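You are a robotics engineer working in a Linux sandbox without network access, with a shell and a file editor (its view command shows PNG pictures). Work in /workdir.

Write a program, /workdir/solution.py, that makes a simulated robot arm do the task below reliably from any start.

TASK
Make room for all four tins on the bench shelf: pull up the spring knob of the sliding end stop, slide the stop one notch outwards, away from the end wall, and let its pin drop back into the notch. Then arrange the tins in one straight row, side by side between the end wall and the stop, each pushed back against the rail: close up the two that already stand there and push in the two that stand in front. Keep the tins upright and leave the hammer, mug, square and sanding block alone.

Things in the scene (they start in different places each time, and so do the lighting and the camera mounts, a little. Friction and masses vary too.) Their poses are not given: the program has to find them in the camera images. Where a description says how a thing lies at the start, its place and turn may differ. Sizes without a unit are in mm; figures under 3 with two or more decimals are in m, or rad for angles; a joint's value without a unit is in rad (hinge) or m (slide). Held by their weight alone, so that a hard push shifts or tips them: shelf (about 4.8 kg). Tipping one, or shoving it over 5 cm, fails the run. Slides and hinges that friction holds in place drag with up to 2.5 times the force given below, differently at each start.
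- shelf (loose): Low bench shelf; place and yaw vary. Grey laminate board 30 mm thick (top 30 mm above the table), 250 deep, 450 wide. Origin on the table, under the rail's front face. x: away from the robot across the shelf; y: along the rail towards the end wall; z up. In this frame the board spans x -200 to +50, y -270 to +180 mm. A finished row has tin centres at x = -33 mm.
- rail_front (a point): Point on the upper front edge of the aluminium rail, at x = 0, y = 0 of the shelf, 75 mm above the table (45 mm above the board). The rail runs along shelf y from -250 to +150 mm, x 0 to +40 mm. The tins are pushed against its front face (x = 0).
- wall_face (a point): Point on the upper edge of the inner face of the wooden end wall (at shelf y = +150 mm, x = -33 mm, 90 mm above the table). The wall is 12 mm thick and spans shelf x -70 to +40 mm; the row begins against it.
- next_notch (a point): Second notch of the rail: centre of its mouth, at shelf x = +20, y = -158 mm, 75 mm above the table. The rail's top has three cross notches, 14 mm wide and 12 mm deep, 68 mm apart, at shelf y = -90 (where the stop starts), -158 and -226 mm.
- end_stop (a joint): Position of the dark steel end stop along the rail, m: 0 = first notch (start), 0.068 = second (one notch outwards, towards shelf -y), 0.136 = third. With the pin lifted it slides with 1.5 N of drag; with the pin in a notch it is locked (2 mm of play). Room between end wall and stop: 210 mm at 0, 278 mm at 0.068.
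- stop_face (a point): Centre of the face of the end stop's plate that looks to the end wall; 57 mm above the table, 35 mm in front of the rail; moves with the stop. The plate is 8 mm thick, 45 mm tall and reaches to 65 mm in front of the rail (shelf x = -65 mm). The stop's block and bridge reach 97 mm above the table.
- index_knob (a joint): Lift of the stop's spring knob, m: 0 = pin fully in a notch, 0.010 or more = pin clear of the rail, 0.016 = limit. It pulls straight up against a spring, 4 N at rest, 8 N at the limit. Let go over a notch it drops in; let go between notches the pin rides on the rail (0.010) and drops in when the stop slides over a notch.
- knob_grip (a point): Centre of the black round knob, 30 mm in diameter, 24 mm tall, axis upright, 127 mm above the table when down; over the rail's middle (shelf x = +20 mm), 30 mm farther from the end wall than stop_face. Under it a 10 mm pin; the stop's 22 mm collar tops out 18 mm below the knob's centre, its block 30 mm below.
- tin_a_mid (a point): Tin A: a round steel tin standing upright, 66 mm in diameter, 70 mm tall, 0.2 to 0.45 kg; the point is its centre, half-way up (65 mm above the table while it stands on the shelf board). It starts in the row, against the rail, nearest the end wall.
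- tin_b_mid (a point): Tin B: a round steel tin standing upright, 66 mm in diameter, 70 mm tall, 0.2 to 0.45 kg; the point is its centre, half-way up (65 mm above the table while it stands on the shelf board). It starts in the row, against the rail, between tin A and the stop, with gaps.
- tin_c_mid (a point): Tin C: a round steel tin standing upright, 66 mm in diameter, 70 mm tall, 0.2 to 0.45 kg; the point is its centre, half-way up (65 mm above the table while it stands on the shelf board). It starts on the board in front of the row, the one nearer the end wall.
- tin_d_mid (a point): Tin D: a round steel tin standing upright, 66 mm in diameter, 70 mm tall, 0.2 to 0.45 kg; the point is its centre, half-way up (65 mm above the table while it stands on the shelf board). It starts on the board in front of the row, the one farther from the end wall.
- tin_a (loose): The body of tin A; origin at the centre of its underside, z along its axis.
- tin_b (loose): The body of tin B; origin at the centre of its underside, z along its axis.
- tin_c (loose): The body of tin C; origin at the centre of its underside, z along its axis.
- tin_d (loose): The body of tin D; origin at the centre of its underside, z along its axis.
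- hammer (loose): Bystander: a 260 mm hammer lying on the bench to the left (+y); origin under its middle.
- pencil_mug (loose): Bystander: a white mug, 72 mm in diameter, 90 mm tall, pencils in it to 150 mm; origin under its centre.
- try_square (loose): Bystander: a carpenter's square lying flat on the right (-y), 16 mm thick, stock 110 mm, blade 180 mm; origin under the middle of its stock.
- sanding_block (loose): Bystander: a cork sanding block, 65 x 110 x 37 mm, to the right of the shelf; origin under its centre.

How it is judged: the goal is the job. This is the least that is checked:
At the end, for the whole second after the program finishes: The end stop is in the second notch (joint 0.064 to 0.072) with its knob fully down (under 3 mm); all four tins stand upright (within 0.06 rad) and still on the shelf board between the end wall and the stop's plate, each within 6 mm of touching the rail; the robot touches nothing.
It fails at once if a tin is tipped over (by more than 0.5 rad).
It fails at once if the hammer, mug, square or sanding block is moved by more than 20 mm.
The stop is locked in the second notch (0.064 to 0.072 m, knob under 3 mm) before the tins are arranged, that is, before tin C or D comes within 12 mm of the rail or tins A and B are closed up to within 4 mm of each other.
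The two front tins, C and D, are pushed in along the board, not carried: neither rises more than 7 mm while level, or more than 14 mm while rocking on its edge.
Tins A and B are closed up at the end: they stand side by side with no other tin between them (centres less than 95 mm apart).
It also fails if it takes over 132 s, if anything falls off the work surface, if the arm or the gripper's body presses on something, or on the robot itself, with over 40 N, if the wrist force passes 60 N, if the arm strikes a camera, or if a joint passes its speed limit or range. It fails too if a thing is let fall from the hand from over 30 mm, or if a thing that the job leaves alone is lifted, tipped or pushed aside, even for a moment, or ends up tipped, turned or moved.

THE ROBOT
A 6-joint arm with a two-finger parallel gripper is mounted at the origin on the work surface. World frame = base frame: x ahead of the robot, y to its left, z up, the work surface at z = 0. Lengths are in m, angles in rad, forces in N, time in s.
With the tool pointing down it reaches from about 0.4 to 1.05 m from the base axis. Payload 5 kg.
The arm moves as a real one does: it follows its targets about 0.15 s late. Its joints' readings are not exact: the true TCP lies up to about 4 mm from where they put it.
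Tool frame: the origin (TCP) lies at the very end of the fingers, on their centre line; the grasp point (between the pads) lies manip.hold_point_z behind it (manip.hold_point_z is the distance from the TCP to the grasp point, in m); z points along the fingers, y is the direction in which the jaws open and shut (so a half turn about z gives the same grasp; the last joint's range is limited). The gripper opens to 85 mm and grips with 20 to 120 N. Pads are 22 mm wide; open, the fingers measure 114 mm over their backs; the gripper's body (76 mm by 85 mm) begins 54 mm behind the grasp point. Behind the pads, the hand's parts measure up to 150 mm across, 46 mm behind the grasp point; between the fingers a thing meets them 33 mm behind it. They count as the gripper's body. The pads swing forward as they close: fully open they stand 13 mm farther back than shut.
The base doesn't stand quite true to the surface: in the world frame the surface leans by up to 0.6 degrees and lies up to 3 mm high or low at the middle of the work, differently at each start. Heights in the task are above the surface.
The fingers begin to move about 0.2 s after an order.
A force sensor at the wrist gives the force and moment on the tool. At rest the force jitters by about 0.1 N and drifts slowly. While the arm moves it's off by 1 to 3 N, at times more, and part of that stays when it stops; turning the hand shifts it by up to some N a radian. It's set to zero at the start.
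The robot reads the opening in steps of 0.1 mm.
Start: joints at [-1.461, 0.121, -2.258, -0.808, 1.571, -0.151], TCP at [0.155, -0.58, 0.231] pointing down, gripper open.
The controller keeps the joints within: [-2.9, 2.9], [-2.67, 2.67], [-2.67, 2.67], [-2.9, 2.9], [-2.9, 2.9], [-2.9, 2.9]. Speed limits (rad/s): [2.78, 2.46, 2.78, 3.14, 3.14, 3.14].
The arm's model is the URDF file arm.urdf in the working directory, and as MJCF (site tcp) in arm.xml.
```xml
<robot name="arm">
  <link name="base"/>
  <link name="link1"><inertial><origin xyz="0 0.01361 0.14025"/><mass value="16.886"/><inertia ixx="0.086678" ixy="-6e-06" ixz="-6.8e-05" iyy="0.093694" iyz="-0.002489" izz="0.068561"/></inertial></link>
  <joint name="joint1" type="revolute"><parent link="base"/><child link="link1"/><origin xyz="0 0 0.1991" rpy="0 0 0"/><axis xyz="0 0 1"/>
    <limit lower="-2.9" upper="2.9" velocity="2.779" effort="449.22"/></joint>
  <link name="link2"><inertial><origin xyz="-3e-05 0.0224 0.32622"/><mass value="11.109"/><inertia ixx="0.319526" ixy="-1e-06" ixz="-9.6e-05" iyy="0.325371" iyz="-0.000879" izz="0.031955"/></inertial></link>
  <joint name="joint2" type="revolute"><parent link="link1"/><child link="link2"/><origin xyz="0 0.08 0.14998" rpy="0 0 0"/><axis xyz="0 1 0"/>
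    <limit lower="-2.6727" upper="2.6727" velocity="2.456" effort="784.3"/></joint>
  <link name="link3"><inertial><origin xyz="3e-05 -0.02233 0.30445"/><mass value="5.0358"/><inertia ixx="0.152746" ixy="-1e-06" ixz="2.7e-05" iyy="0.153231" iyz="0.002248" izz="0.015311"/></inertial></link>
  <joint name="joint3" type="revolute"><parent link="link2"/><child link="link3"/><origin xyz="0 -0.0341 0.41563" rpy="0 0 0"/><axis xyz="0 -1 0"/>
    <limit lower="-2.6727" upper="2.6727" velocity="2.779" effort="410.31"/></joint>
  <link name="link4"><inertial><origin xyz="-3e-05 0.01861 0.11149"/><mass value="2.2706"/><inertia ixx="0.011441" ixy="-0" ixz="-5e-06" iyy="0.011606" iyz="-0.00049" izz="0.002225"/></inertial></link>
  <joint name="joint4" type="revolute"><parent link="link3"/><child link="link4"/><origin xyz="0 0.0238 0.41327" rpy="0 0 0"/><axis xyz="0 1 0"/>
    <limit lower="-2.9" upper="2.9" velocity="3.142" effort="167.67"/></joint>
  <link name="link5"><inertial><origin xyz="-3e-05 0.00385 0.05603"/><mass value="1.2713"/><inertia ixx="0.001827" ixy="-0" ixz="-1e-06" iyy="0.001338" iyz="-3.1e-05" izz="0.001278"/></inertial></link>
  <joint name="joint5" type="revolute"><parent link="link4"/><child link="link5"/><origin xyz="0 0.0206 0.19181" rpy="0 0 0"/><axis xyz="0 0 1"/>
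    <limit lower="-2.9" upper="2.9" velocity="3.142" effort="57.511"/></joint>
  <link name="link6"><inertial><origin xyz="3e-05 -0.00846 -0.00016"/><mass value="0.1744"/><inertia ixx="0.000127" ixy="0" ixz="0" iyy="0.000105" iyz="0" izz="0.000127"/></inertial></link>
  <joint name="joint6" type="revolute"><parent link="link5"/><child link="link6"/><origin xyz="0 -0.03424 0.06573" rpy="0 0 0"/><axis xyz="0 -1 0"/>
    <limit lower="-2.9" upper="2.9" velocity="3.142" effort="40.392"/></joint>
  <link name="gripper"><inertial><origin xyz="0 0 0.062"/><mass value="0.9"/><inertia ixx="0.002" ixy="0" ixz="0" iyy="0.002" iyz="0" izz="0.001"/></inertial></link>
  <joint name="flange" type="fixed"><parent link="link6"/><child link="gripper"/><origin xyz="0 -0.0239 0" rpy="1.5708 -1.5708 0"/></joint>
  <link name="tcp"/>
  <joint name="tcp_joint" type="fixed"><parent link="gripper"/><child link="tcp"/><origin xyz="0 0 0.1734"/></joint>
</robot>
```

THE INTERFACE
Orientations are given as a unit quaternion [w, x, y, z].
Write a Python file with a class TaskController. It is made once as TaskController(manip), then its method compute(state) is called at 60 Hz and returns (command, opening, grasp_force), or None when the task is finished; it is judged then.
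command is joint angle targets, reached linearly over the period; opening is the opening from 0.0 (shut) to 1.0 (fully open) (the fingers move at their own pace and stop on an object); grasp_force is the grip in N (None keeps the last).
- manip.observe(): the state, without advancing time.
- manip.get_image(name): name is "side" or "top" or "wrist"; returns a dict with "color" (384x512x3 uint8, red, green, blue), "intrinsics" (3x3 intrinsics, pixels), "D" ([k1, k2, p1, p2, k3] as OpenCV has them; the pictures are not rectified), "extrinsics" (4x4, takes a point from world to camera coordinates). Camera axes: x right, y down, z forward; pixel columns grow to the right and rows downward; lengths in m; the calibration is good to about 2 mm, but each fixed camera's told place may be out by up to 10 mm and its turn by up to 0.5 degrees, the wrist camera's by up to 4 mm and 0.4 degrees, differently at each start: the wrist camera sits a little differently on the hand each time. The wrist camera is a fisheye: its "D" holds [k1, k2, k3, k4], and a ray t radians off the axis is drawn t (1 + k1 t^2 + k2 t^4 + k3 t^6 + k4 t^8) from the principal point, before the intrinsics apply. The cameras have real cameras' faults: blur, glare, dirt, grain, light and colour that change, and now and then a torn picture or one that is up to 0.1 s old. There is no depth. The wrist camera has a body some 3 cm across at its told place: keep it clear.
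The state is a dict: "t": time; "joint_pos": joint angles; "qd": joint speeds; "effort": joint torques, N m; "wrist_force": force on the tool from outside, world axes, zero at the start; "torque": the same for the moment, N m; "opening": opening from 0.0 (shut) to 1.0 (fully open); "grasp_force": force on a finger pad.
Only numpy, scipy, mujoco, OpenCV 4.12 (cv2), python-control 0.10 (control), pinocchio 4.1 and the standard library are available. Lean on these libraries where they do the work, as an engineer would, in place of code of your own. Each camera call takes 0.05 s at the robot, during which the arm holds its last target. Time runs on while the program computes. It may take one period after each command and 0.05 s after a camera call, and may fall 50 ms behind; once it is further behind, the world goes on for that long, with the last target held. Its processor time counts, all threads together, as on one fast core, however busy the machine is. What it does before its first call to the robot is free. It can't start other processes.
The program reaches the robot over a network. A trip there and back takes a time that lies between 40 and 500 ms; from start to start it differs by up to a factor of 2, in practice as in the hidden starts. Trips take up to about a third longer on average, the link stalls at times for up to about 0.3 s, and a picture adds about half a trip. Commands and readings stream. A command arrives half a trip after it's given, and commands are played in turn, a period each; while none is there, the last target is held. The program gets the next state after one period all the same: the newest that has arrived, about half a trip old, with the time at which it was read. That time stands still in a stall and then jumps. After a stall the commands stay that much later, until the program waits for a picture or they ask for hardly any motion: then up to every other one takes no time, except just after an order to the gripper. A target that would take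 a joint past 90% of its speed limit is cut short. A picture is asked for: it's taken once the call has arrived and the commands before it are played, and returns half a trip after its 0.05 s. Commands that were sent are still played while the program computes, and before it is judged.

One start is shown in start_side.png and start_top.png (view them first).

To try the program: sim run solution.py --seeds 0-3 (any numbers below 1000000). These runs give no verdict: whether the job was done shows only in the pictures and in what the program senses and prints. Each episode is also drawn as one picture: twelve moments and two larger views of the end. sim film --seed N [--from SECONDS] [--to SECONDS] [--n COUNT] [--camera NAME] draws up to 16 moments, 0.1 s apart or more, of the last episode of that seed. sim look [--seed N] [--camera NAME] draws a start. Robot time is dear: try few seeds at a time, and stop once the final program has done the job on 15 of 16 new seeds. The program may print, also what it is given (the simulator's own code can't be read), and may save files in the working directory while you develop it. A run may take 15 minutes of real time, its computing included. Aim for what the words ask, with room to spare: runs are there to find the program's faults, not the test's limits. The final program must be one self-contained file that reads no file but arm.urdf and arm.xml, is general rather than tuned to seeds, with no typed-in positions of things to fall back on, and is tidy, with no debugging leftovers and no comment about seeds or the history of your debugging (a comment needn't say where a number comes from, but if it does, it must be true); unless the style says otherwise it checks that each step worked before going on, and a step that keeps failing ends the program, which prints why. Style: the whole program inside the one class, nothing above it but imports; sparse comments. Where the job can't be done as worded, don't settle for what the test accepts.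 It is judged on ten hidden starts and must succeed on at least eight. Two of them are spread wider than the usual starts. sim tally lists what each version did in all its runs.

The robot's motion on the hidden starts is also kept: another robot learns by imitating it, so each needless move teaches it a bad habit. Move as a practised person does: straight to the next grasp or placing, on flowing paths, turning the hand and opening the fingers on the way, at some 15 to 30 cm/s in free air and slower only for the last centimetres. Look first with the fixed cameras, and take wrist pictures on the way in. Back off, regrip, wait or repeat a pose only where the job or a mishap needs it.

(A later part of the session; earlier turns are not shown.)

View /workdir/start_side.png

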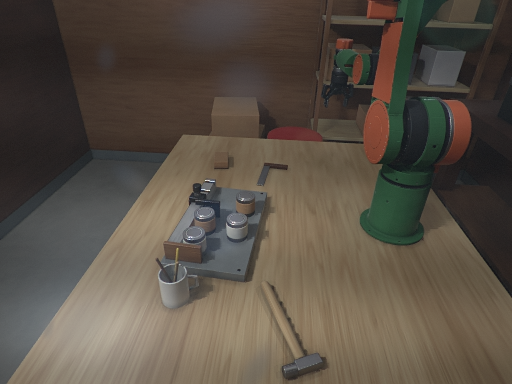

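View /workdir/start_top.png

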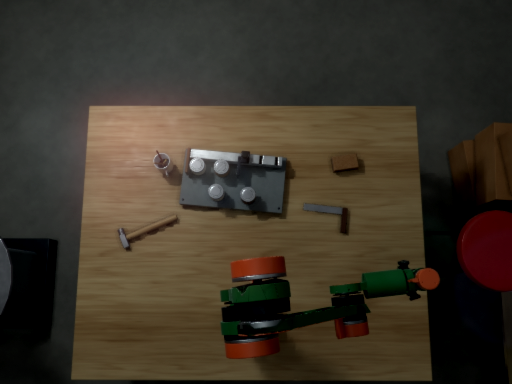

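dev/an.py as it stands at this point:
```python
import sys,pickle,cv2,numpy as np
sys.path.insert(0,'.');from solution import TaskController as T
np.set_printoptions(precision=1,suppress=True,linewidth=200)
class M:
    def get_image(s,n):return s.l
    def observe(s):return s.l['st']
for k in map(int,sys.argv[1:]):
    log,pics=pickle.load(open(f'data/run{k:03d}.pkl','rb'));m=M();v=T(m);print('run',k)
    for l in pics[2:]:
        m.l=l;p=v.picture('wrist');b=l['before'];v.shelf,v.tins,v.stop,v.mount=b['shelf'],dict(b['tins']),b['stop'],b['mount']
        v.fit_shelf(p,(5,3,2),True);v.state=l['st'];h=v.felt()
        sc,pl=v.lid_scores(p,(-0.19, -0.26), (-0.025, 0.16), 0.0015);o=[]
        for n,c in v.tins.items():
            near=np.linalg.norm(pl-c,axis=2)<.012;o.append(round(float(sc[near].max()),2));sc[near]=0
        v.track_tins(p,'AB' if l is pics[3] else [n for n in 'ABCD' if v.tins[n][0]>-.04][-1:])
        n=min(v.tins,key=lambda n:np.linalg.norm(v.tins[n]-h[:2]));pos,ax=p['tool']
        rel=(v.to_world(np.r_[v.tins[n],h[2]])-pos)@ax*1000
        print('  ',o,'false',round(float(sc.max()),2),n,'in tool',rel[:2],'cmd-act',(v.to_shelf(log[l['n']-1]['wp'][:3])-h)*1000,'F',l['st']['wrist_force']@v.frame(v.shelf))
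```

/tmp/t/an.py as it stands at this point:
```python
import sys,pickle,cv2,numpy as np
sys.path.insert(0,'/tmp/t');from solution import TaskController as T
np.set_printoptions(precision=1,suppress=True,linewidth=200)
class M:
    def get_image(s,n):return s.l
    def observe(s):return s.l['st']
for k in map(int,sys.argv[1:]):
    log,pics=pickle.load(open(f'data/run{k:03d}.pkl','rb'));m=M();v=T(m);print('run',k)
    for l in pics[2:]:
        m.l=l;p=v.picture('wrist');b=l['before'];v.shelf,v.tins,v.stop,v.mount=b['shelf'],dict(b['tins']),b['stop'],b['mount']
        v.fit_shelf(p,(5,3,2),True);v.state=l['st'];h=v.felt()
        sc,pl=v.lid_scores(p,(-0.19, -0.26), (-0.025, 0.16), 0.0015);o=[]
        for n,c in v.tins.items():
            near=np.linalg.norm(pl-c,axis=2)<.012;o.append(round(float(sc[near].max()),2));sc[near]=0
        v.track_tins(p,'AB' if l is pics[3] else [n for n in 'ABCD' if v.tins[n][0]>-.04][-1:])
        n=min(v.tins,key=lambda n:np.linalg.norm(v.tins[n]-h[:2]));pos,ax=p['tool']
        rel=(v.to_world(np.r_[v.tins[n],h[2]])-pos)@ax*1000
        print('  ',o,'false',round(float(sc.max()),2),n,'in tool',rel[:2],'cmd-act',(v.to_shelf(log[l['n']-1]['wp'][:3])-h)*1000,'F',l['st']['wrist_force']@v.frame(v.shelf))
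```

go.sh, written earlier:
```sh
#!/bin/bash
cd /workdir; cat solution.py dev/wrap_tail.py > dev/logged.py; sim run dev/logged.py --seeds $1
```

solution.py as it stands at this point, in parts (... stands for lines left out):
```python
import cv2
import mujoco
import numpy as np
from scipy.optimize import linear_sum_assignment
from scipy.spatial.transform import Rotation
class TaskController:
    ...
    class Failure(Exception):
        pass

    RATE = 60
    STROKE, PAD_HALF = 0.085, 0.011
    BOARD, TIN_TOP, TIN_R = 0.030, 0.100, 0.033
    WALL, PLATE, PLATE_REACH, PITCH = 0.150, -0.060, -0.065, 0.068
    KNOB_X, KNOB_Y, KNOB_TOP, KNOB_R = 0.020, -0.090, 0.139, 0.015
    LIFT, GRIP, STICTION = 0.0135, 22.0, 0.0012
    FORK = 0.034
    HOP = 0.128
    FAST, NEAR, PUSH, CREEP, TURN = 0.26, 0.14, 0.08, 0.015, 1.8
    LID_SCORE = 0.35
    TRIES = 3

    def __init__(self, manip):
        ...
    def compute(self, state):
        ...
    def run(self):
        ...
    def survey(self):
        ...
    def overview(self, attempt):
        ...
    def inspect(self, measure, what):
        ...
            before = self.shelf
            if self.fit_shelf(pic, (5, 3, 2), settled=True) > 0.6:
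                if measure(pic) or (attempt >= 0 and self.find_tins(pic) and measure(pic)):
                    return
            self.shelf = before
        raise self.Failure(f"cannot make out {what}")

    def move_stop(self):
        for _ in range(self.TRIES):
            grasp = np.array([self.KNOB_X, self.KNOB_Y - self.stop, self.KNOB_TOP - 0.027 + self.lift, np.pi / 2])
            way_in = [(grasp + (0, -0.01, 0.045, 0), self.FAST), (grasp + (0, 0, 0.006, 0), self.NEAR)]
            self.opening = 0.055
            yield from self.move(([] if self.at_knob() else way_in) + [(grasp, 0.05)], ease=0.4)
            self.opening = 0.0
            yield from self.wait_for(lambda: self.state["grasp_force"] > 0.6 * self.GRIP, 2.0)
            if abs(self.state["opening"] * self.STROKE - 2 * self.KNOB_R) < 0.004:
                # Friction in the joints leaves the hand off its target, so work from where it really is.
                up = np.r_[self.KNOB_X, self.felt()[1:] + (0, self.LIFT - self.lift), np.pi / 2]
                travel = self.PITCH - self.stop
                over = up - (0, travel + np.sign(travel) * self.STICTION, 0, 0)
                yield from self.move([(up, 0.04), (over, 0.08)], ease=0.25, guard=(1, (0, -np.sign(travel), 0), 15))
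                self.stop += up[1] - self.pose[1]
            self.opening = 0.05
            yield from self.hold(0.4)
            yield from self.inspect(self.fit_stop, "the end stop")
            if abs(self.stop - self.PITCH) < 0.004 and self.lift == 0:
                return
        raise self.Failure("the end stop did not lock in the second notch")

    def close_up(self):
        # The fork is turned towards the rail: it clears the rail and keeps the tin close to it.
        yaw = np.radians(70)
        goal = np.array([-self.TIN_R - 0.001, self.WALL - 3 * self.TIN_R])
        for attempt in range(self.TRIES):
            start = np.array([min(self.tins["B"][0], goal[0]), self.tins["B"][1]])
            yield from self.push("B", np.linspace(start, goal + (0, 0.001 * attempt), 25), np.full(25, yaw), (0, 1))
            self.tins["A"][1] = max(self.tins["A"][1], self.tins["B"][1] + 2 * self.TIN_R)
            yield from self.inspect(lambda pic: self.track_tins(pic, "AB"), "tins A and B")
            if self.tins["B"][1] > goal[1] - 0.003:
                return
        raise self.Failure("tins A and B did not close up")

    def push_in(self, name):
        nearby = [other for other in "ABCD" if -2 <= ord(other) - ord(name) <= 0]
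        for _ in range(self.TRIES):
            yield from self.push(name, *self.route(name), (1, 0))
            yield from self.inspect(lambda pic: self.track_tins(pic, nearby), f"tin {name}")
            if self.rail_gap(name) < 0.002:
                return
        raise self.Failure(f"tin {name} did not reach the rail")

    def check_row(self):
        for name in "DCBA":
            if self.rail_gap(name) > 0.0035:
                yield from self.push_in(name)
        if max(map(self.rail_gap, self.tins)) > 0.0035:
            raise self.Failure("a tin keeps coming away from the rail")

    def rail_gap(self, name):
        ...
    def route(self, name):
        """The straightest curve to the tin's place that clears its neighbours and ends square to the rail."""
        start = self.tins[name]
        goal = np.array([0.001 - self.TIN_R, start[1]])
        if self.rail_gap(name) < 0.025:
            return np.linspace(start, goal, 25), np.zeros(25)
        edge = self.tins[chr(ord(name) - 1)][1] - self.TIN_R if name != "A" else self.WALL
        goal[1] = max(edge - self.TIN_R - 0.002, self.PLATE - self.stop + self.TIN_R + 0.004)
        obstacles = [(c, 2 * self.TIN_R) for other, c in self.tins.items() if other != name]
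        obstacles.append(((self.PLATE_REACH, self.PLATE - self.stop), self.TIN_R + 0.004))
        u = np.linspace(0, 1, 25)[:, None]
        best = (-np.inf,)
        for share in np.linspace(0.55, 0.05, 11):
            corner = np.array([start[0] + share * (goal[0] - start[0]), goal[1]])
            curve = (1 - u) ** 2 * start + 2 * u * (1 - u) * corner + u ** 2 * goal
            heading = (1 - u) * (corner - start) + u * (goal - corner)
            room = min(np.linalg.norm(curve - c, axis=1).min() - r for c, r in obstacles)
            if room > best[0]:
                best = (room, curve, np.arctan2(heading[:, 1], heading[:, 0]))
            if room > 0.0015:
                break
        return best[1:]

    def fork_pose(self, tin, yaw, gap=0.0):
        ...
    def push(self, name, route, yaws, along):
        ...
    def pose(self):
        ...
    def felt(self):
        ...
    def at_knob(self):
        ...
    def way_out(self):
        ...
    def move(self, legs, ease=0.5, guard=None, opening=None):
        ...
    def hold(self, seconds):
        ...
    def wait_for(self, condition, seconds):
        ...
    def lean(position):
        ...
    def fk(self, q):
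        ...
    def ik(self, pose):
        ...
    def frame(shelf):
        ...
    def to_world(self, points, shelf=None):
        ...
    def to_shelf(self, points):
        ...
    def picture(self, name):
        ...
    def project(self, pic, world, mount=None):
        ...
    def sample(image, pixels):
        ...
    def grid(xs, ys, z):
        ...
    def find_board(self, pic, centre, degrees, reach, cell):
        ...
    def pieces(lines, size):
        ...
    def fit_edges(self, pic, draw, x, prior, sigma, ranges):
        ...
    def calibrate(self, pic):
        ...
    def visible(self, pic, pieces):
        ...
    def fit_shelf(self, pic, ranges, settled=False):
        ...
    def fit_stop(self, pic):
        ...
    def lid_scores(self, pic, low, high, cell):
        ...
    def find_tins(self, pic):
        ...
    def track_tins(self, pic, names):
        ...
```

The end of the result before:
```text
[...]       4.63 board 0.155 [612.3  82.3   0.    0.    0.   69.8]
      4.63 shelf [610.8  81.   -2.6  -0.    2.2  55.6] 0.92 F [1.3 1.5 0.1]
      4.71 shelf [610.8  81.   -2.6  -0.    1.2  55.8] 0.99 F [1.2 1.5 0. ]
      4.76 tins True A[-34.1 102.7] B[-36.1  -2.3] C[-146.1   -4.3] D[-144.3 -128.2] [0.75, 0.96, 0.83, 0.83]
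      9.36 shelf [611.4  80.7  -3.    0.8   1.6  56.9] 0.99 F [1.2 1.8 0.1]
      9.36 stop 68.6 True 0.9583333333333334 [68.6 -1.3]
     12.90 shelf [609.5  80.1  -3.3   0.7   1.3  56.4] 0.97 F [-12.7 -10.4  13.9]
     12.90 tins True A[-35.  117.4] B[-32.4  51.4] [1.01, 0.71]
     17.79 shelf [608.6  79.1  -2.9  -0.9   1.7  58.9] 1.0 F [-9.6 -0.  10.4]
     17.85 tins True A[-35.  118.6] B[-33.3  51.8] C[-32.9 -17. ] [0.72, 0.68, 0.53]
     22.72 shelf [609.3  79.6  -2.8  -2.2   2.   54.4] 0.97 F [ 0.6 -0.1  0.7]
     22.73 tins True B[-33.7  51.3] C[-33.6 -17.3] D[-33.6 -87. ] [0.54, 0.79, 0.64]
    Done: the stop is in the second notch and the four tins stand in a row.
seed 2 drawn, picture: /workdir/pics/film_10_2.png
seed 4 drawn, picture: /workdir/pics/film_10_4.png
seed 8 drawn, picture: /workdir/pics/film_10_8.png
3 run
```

```bash
cd /workdir; cat > dev/sm.py <<'E'
import sys,pickle,numpy as np
sys.path.insert(0,'.');from solution import TaskController as T
np.set_printoptions(precision=1,suppress=True,linewidth=200)
for k in map(int,sys.argv[1:]):
    log,pics=pickle.load(open(f'data/run{k:03d}.pkl','rb'));v=T(None);v.shelf=pics[2]['before']['shelf'];R=v.frame(v.shelf)
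    F=np.array([l['st']['wrist_force']@R for l in log]);X=np.array([v.to_shelf(v.fk(l['st']['joint_pos'])[0]) for l in log])*1000
    g=np.array([l['st']['grasp_force']>13 and l['st']['opening']<.38 for l in log]);i=np.where(g)[0];i=i[i<pics[2]['n']]
    mid=(X[:,1]<X[i[0],1]-2)&g;mid[pics[2]['n']:]=0
    ph=[p['n'] for p in pics[1:]]+[len(log)]
    print(k,'grasp',X[i[3]],F[i[12]],'lift at 2mm %.1f min %.1f max %.1f'%(X[mid,2][0]-X[i[3],2],X[mid,2].min()-X[i[3],2],X[i,2].max()-X[i[3],2]),'slide %.1f %.1f'%(X[i[3],1]-X[i[-1],1],X[i[3],1]-1000*v.to_shelf(pics[2]['tool'][0])[1]),'Fz %.1f'%np.median(F[mid,2]),'peaks',np.array([np.linalg.norm(F[a:b],axis=1).max() for a,b in zip(ph,ph[1:]) if b>a]))
E
python dev/sm.py 1 2 3 4; python dev/plot.py 2 4.5 19
```

View /tmp/z.png

View /tmp/w.png

```text
1 grasp [ 20.8 -90.2 113.7] [-7.7 -0.8 13.8] lift at 2mm 13.1 min 12.7 max 14.0 slide 68.7 69.8 Fz -7.6 peaks [15.8  9.5  7.4  4.1  3.4]
2 grasp [ 20.5 -90.4 113.7] [-5.7  0.5 12.9] lift at 2mm 13.5 min 13.5 max 14.2 slide 62.8 68.8 Fz -7.6 peaks [52.2 34.8 27.2 29.3  2.2]
3 grasp [ 20.7 -90.4 113.7] [-4.2  0.7  7.6] lift at 2mm 13.4 min 13.4 max 13.9 slide 63.6 68.9 Fz -7.7 peaks [16.5 11.8  3.4 12.2  2.8]
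4 grasp [ 20.8 -90.4 114. ] [-4.4  3.4 14.3] lift at 2mm 13.1 min 13.1 max 14.1 slide 58.9 68.9 Fz -8.0 peaks [51.3 19.7 21.8 14.1  2. ]
```

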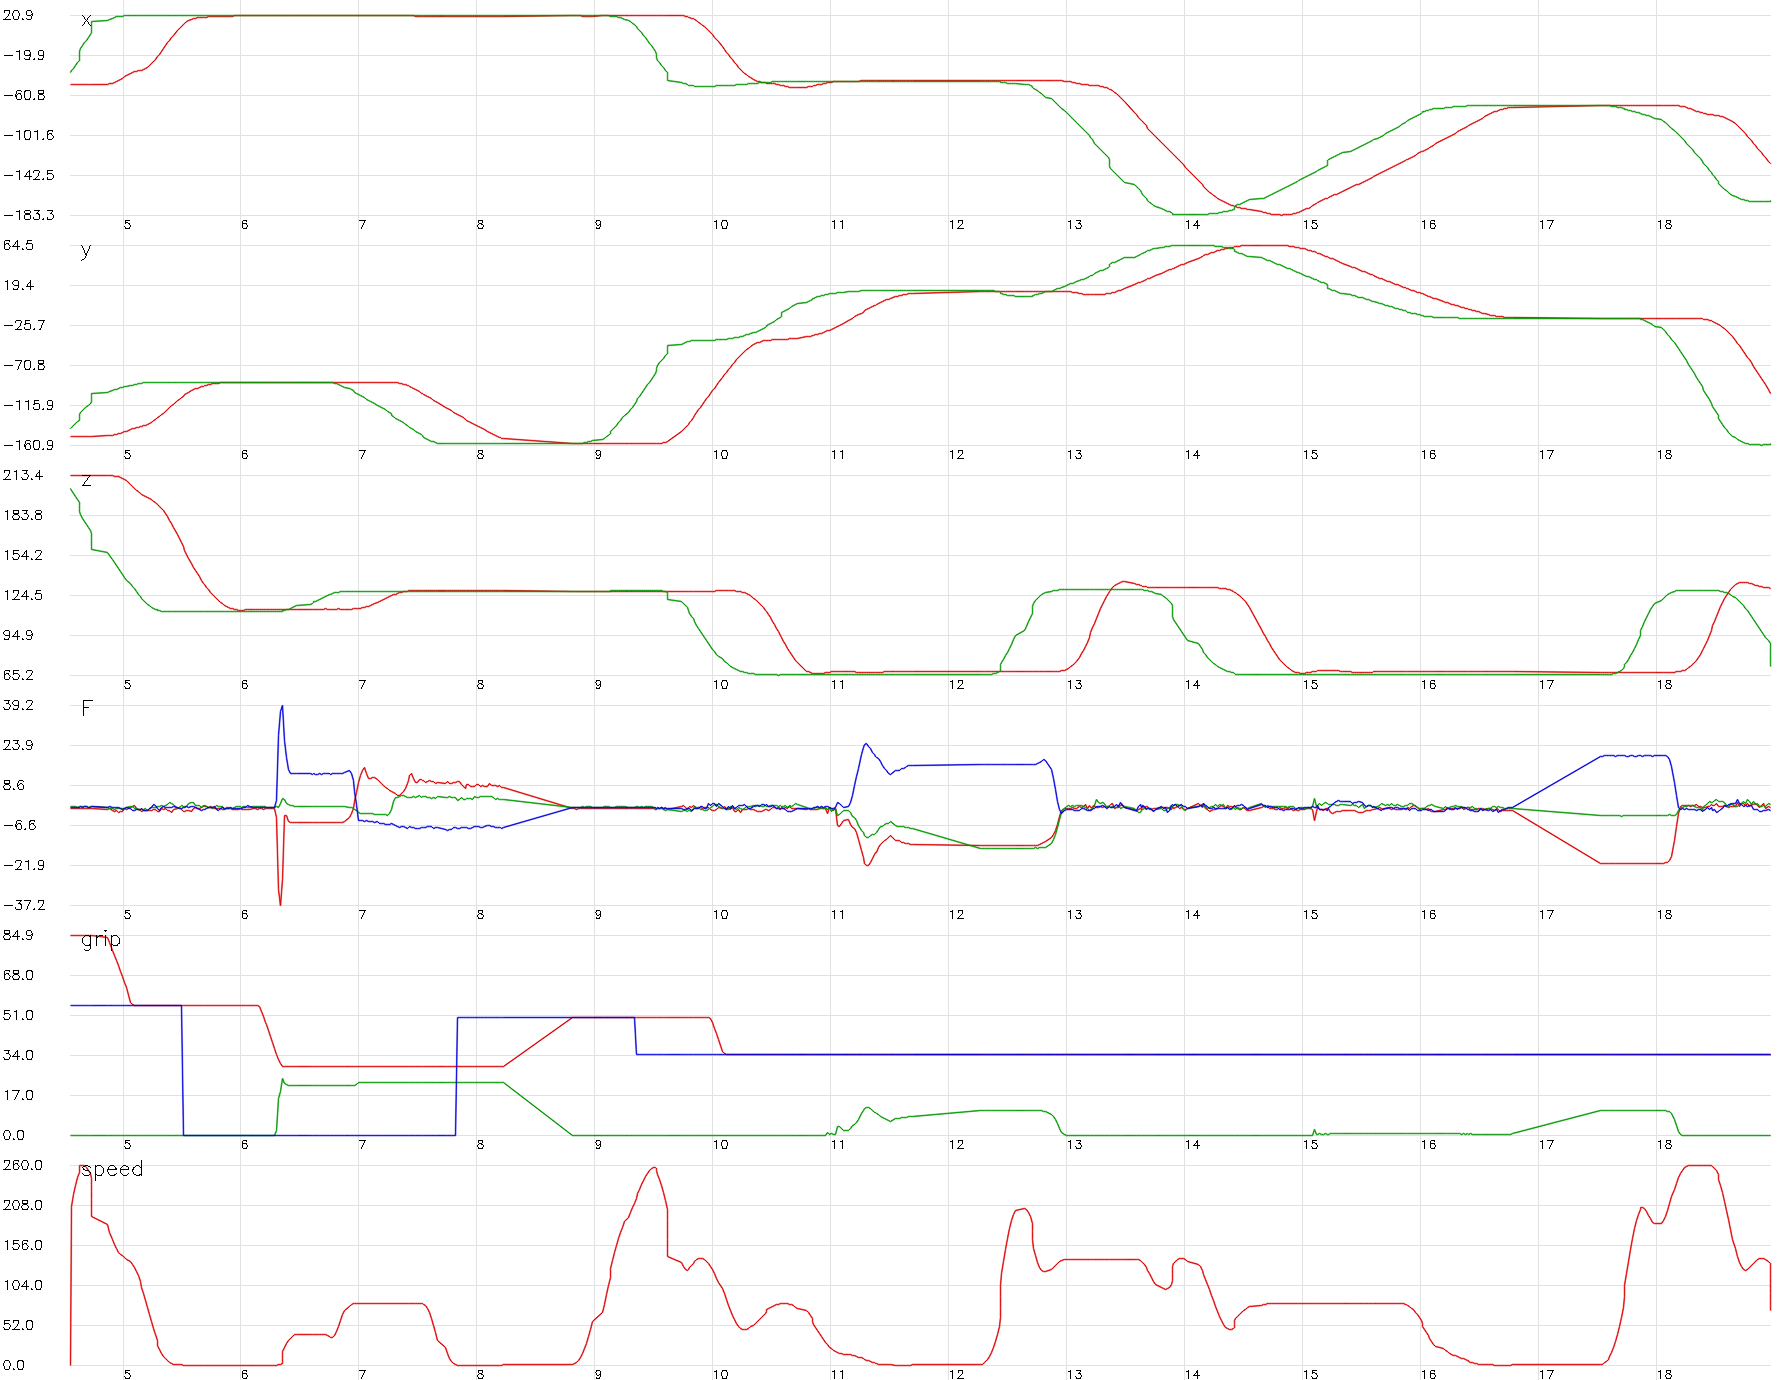

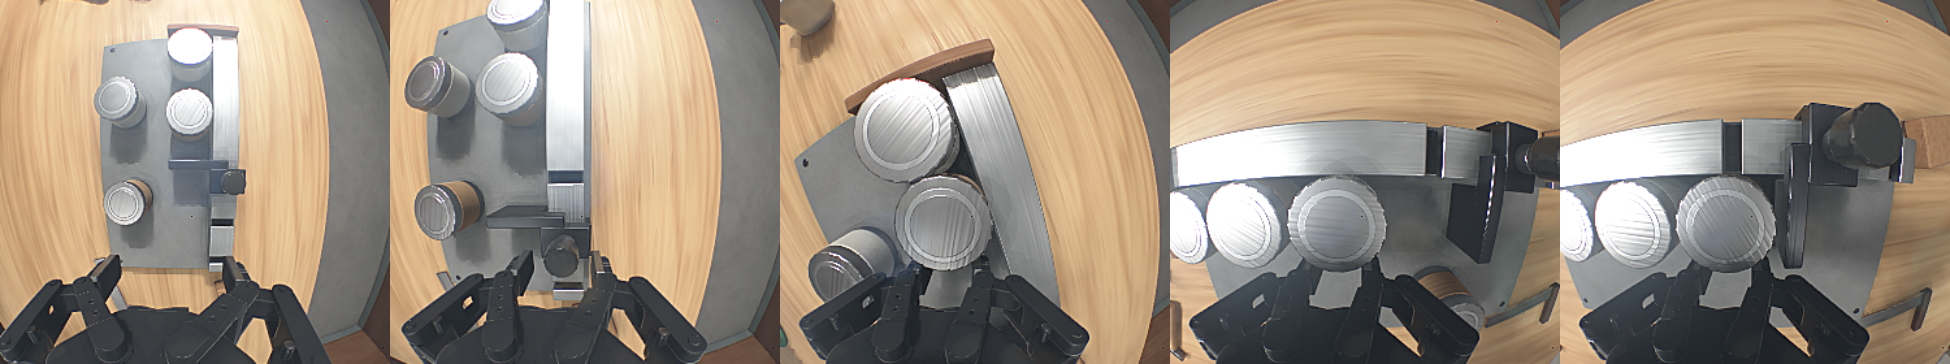

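```bash
cd /workdir; python - <<'E'
s=open('solution.py').read()
a=s.index("    def move_stop");b=s.index("    def push_in")
s=s[:a]+'''    def move_stop(self):
        for _ in range(self.TRIES):
            if (yield from self.grip_knob()):
                # Friction in the joints leaves the hand off its target, so work from where it really is.
                up = np.r_[self.felt() + (0, 0, self.LIFT - self.lift), np.pi / 2]
                way = np.sign(self.PITCH - self.stop)
                over = up - (0, self.PITCH - self.stop + way * self.UNDERSHOOT, 0, 0)
                yield from self.move([(up, 0.04), (over, self.PUSH)], ease=0.25, guard=(1, (0, -way, 0), 15))
                self.stop += up[1] - self.pose[1]
            self.opening = 0.05
            yield from self.hold(0.4)
            yield from self.inspect(self.fit_stop, "the end stop")
            if abs(self.stop - self.PITCH) < 0.004 and self.lift == 0:
                return
        raise self.Failure("the end stop did not lock in the second notch")

    def grip_knob(self):
        grasp = np.array([self.KNOB_X, self.KNOB_Y - self.stop, self.KNOB_TOP - 0.027 + self.lift, np.pi / 2])
        legs = [(grasp, 0.05)]
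        if not self.at_knob():
            grasp[0] -= self.OVERSHOOT
            legs = [(grasp + (0, -0.01, 0.045, 0), self.FAST), (grasp + (0, 0, 0.006, 0), self.NEAR)] + legs
        self.opening = 0.05
        yield from self.move(legs, ease=0.4)
        # Closing gently keeps the first pad to touch from knocking the shelf.
        for self.opening in np.linspace(0.036, 0.026, 20):
            yield self.q
        self.opening = 0.0
        yield from self.wait_for(lambda: self.state["grasp_force"] > 0.8 * self.GRIP, 2.0)
        return abs(self.state["opening"] * self.STROKE - 2 * self.KNOB_R) < 0.004

    def close_up(self):
        """Pushes B, and A with it, to the wall. B runs just clear of the rail, where a pad would wedge it."""
        touching = self.WALL - 3 * self.TIN_R
        for attempt in range(self.TRIES):
            start, end = self.tins["B"], touching + 0.001 * (attempt - 0.5)
            ys = np.linspace(min(start[1], end - 0.006), end, 25)
            gaps = np.interp(ys, [ys[0], end - 0.004, end], [max(self.rail_gap("B"), 0.0025), 0.0025, 0.001])
            yield from self.push("B", np.c_[-self.TIN_R - gaps, ys], np.full(25, np.radians(80)), (0, 1))
            self.tins["A"][1] = max(self.tins["A"][1], self.tins["B"][1] + 2 * self.TIN_R)
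            yield from self.inspect(lambda pic: self.track_tins(pic, "AB"), "tins A and B")
            if self.tins["B"][1] > touching - 0.003:
                return
        raise self.Failure("tins A and B did not close up")

'''+s[b:]
s=s.replace("    LIFT, GRIP, STICTION = 0.0135, 22.0, 0.0012\n","    LIFT, GRIP = 0.0135, 20.0\n    OVERSHOOT, UNDERSHOOT = 0.0006, 0.0012\n")
s=s.replace("goal = np.array([0.001 - self.TIN_R, start[1]])","goal = np.array([0.0004 - self.TIN_R, start[1]])").replace("edge - self.TIN_R - 0.002","edge - self.TIN_R - 0.0015")
open('solution.py','w').write(s)
E
dev/go.sh 2,8,11 | grep -v board; python dev/sm.py 5 6 7
```

```text
seed 2: ran (25.1 s, 0.24 s of it while the program computed)
  peaks (forces smoothed over 0.04 s; joint_speed as a share of its limit): {'wrist_N': 32.3, 'joint_speed': 0.6}
  printed:
    run 5
      4.30 mount [-0.4  1.6  0.7] 1.0
      4.30 shelf [ 683.4  -27.5   -3.3    3.9    1.9 -109.5] 0.94 F [-0.4  0.2  0.1]
      4.37 shelf [ 683.5  -27.4   -3.2    3.5    0.7 -109.2] 0.98 F [-0.6  0.3  0. ]
      4.37 tins True A[-34.6 111.3] B[-35.1   5.9] C[-142.9   33.9] D[-133.8 -122.8] [0.71, 0.84, 0.87, 0.73]
      9.12 shelf [ 684.2  -27.6   -2.8    5.1   -0.9 -107.5] 0.95 F [-0.4  0.3  0.1]
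      9.12 stop 68.7 True 0.625 [68.7  0.4]
     12.44 shelf [ 682.9  -28.5   -2.7    5.7   -0.8 -108.3] 1.0 F [-7.  -3.6  6.2]
     12.44 tins True A[-36.1 116.6] B[-32.9  51. ] [0.75, 0.71]
     17.70 shelf [ 682.3  -28.3   -2.9    5.1   -0.8 -109. ] 0.8 F [-21.4  -0.6  20.1]
     17.73 tins True A[-36.2 117.7] B[-33.5  51. ] C[-33.5 -17.9] [0.75, 0.72, 0.81]
     22.28 shelf [ 681.9  -28.3   -2.9    5.5   -0.8 -106.3] 0.84 F [-1.   0.3  1.1]
     22.35 tins True B[-32.   51.2] C[-32.5 -17.4] D[-33.6 -85.8] [0.68, 0.73, 0.75]
    Done: the stop is in the second notch and the four tins stand in a row.
seed 8: ran (25.52 s, 0.28 s of it while the program computed)
  peaks (forces smoothed over 0.04 s; joint_speed as a share of its limit): {'wrist_N': 30.74, 'joint_speed': 0.56}
  printed:
    run 6
      4.63 mount [-2.9  0.1 -0.8] 1.0
      4.63 shelf [610.8  81.   -2.6  -0.    2.2  55.6] 0.92 F [1.3 1.5 0.1]
      4.71 shelf [610.8  81.   -2.6  -0.    1.2  55.8] 0.99 F [1.2 1.5 0. ]
      4.76 tins True A[-34.1 102.7] B[-36.1  -2.3] C[-146.1   -4.3] D[-144.3 -128.2] [0.75, 0.96, 0.83, 0.83]
      9.43 shelf [611.2  81.7  -3.1   0.4   1.4  58.8] 0.99 F [ 1.2  1.6 -0.3]
      9.43 stop 69.6 True 0.9583333333333334 [69.6 -1. ]
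     12.93 shelf [609.4  80.8  -3.3   0.3   1.3  58. ] 0.94 F [-5.5 -4.3  8.1]
     12.93 tins True A[-35.  116.8] B[-32.3  49.8] [1.05, 0.72]
     17.91 shelf [608.2  79.5  -2.9  -1.2   1.5  62. ] 0.88 F [-5.5 -0.   6. ]
     17.97 tins True A[-34.6 118.5] B[-33.   51.6] C[-32.8 -17.6] [0.68, 0.66, 0.55]
     22.73 shelf [609.3  80.   -2.8  -2.3   1.7  56.8] 1.0 F [ 0.5 -0.3  0.9]
     22.79 tins True B[-33.5  51.5] C[-33.8 -18. ] D[-34.4 -87. ] [0.54, 0.82, 0.66]
    Done: the stop is in the second notch and the four tins stand in a row.
seed 11: ran (28.49 s, 0.24 s of it while the program computed)
  peaks (forces smoothed over 0.04 s; joint_speed as a share of its limit): {'wrist_N': 17.13, 'joint_speed': 0.6}
  printed:
    run 7
      4.47 mount [0.4 2.4 0.5] 0.9
      4.47 shelf [ 623.4   77.5   -6.2   -0.6   -5.9 -123.1] 0.95 F [0.4 0.7 0.1]
      4.56 shelf [ 623.4   77.6   -6.2   -1.2   -6.  -123. ] 1.0 F [ 0.1  0.5 -0.1]
      4.61 tins True A[-36.3 114.7] B[-34.9   4.4] C[-139.5    3. ] D[-139.  -131.6] [0.53, 0.68, 0.5, 0.53]
      9.22 shelf [ 624.4   77.2   -6.9   -1.7   -6.6 -119.7] 0.96 F [0.3 0.4 0.1]
      9.22 stop 69.0 True 1.0 [69.   1.5]
     12.68 shelf [ 623.2   77.6   -7.    -1.8   -6.8 -118. ] 0.91 F [-1.3 -0.9  1.5]
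     12.68 tins True A[-35.9 116.2] B[-33.1  49.4] [0.86, 0.62]
     17.48 shelf [ 623.    76.4   -6.4   -4.3   -6.2 -120.7] 0.98 F [-0.4  0.2 -0. ]
     17.51 tins True A[-36.6 117.7] B[-33.1  51.1] C[-33.6 -17.4] [0.67, 0.59, 0.49]
     22.26 shelf [ 623.4   76.6   -6.5   -6.    -6.1 -121.1] 0.98 F [-0.  -0.1  0.3]
     22.29 tins True B[-34.1  51.5] C[-33.2 -17.3] D[-33.8 -85.5] [0.55, 0.67, 0.57]
     25.85 shelf [ 622.4   76.6   -5.7   -6.5   -6.2 -119.7] 0.97 F [-9.2 -1.2  8. ]
     25.85 tins True A[-32.2 117.5] [0.6]
    Done: the stop is in the second notch and the four tins stand in a row.
seed 2 drawn, picture: /workdir/pics/film_13_2.png
seed 8 drawn, picture: /workdir/pics/film_13_8.png
seed 11 drawn, picture: /workdir/pics/film_13_11.png
3 run
5 grasp [ 19.9 -90.4 113.7] [-14.    0.3  16.6] lift at 2mm 13.0 min 13.0 max 14.3 slide 62.7 69.0 Fz -7.7 peaks [37.7 12.8 10.3 29.7  1.9]
6 grasp [ 20.  -90.3 113.8] [-13.6   2.8  18.9] lift at 2mm 12.9 min 12.9 max 14.5 slide 59.1 69.0 Fz -8.1 peaks [37.1 13.9 10.9  8.1  2.9]
7 grasp [ 20.3 -90.1 114. ] [-6.6  0.7  7.3] lift at 2mm 13.2 min 13.2 max 14.9 slide 63.9 69.4 Fz -8.0 peaks [23.5  9.5  3.   2.8  2.5 12.3]
```

```bash
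cd /workdir; python dev/an.py 2 3 4 5 6 7; python dev/plot.py 7
```

View /tmp/w.png

```text
run 2
   [0.77, 0.86, 0.89, 0.91] false 0.4 D in tool [  35.7 -152.9] cmd-act [-0.  -0.3 -0.2] F [-0.4  0.2  0.2]
   [0.82, 0.78, 0.42, 0.02] false 0.34 B in tool [39.5 -1.5] cmd-act [-1.   1.1 -2.3] F [-14.4 -15.6  16.6]
   [0.74, 0.68, 0.81, 0.04] false 0.25 C in tool [37.7  0.9] cmd-act [-0.5  0.5 -1.8] F [-21.3  -3.   19.8]
   [0.66, 0.65, 0.72, 0.77] false 0.33 D in tool [38.1  0.4] cmd-act [ 0.1  0.1 -0.2] F [-0.9 -0.2  1.2]
run 3
   [0.66, 0.75, 0.94, 0.73] false 0.76 D in tool [  49.7 -154.8] cmd-act [-0.  -0.3 -0.3] F [ 0.9  0.7 -0.2]
   [0.86, 0.8, 0.54, -0.04] false 0.41 B in tool [38.3  0.7] cmd-act [-0.1  0.2 -0.1] F [ 1.4 -1.6  2.4]
   [0.91, 0.69, 0.9, 0.14] false 0.4 C in tool [38.2 -0.1] cmd-act [ 0.1  0.  -0.3] F [-7.4 -3.3  8.8]
   [0.8, 0.67, 0.79, 0.86] false 0.41 D in tool [38.3 -0.1] cmd-act [ 0.1 -0.   0. ] F [-0.1 -0.2  0.7]
run 4
   [0.58, 0.73, 0.86, 0.88] false 0.71 D in tool [  30.4 -163.5] cmd-act [ 0.  -0.2 -0. ] F [1.3 1.7 0.1]
   [1.06, 0.79, 0.08, 0.05] false 0.38 B in tool [39.3 -0.6] cmd-act [-0.2  0.3 -1.1] F [-13.3  -9.6  13.9]
   [0.76, 0.7, 0.53, 0.15] false 0.36 C in tool [38.2  1.3] cmd-act [ 0.8 -0.   0.2] F [-9.6  0.5 10.4]
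   [0.66, 0.57, 0.83, 0.72] false 0.39 D in tool [38.2  1.3] cmd-act [ 0.1  0.  -0.1] F [ 0.6 -0.1  0.7]
run 5
   [0.76, 0.84, 0.9, 0.91] false 0.41 D in tool [  36.1 -152.9] cmd-act [ 0.1 -0.2 -0. ] F [-0.4  0.3  0.1]
   [0.82, 0.77, 0.75, 0.04] false 0.39 B in tool [39.5 -0. ] cmd-act [ 0.   0.6 -0.1] F [-6.6 -4.3  6.2]
   [0.72, 0.7, 0.79, 0.05] false 0.27 C in tool [37.7  0.6] cmd-act [-0.1  0.4 -1.3] F [-21.2  -2.8  20.1]
   [0.66, 0.65, 0.71, 0.79] false 0.31 D in tool [38.1  0.3] cmd-act [ 0.1  0.1 -0.2] F [-1.   0.2  1.1]
run 6
   [0.53, 0.72, 0.88, 0.91] false 0.69 D in tool [  31.2 -163.5] cmd-act [ 0.  -0.2 -0.1] F [ 1.3  1.5 -0.3]
   [1.08, 0.76, 0.05, 0.02] false 0.4 B in tool [38.3  0.1] cmd-act [ 0.   0.5 -0.1] F [-5.7 -4.   8.1]
   [0.74, 0.68, 0.53, 0.15] false 0.35 C in tool [38.2  1.1] cmd-act [ 0.4 -0.   0.1] F [-5.5  0.3  6. ]
   [0.64, 0.56, 0.85, 0.72] false 0.39 D in tool [38.3  1.2] cmd-act [ 0.2  0.1 -0. ] F [ 0.4 -0.3  0.9]
run 7
   [0.71, 0.67, 0.86, 0.75] false 0.5 D in tool [  27.1 -158.2] cmd-act [-0.3  0.2 -0.4] F [0.2 0.4 0.1]
   [0.88, 0.62, 0.07, 0.03] false 0.32 B in tool [38.4 -0. ] cmd-act [ 0.   0.1 -0. ] F [-1.1 -1.1  1.6]
   [0.7, 0.62, 0.49, 0.26] false 0.31 C in tool [38.7  0.5] cmd-act [ 0.2 -0.1 -0. ] F [-0.4  0.2 -0. ]
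   [0.5, 0.53, 0.69, 0.58] false 0.31 D in tool [38.8  0.2] cmd-act [0.2 0.1 0. ] F [ 0.  -0.1  0.3]
   [0.61, 0.77, 0.8, 0.63] false 0.34 A in tool [38.5  0.4] cmd-act [ 0.2 -0.1 -0.3] F [-8.9 -2.3  8. ]
```

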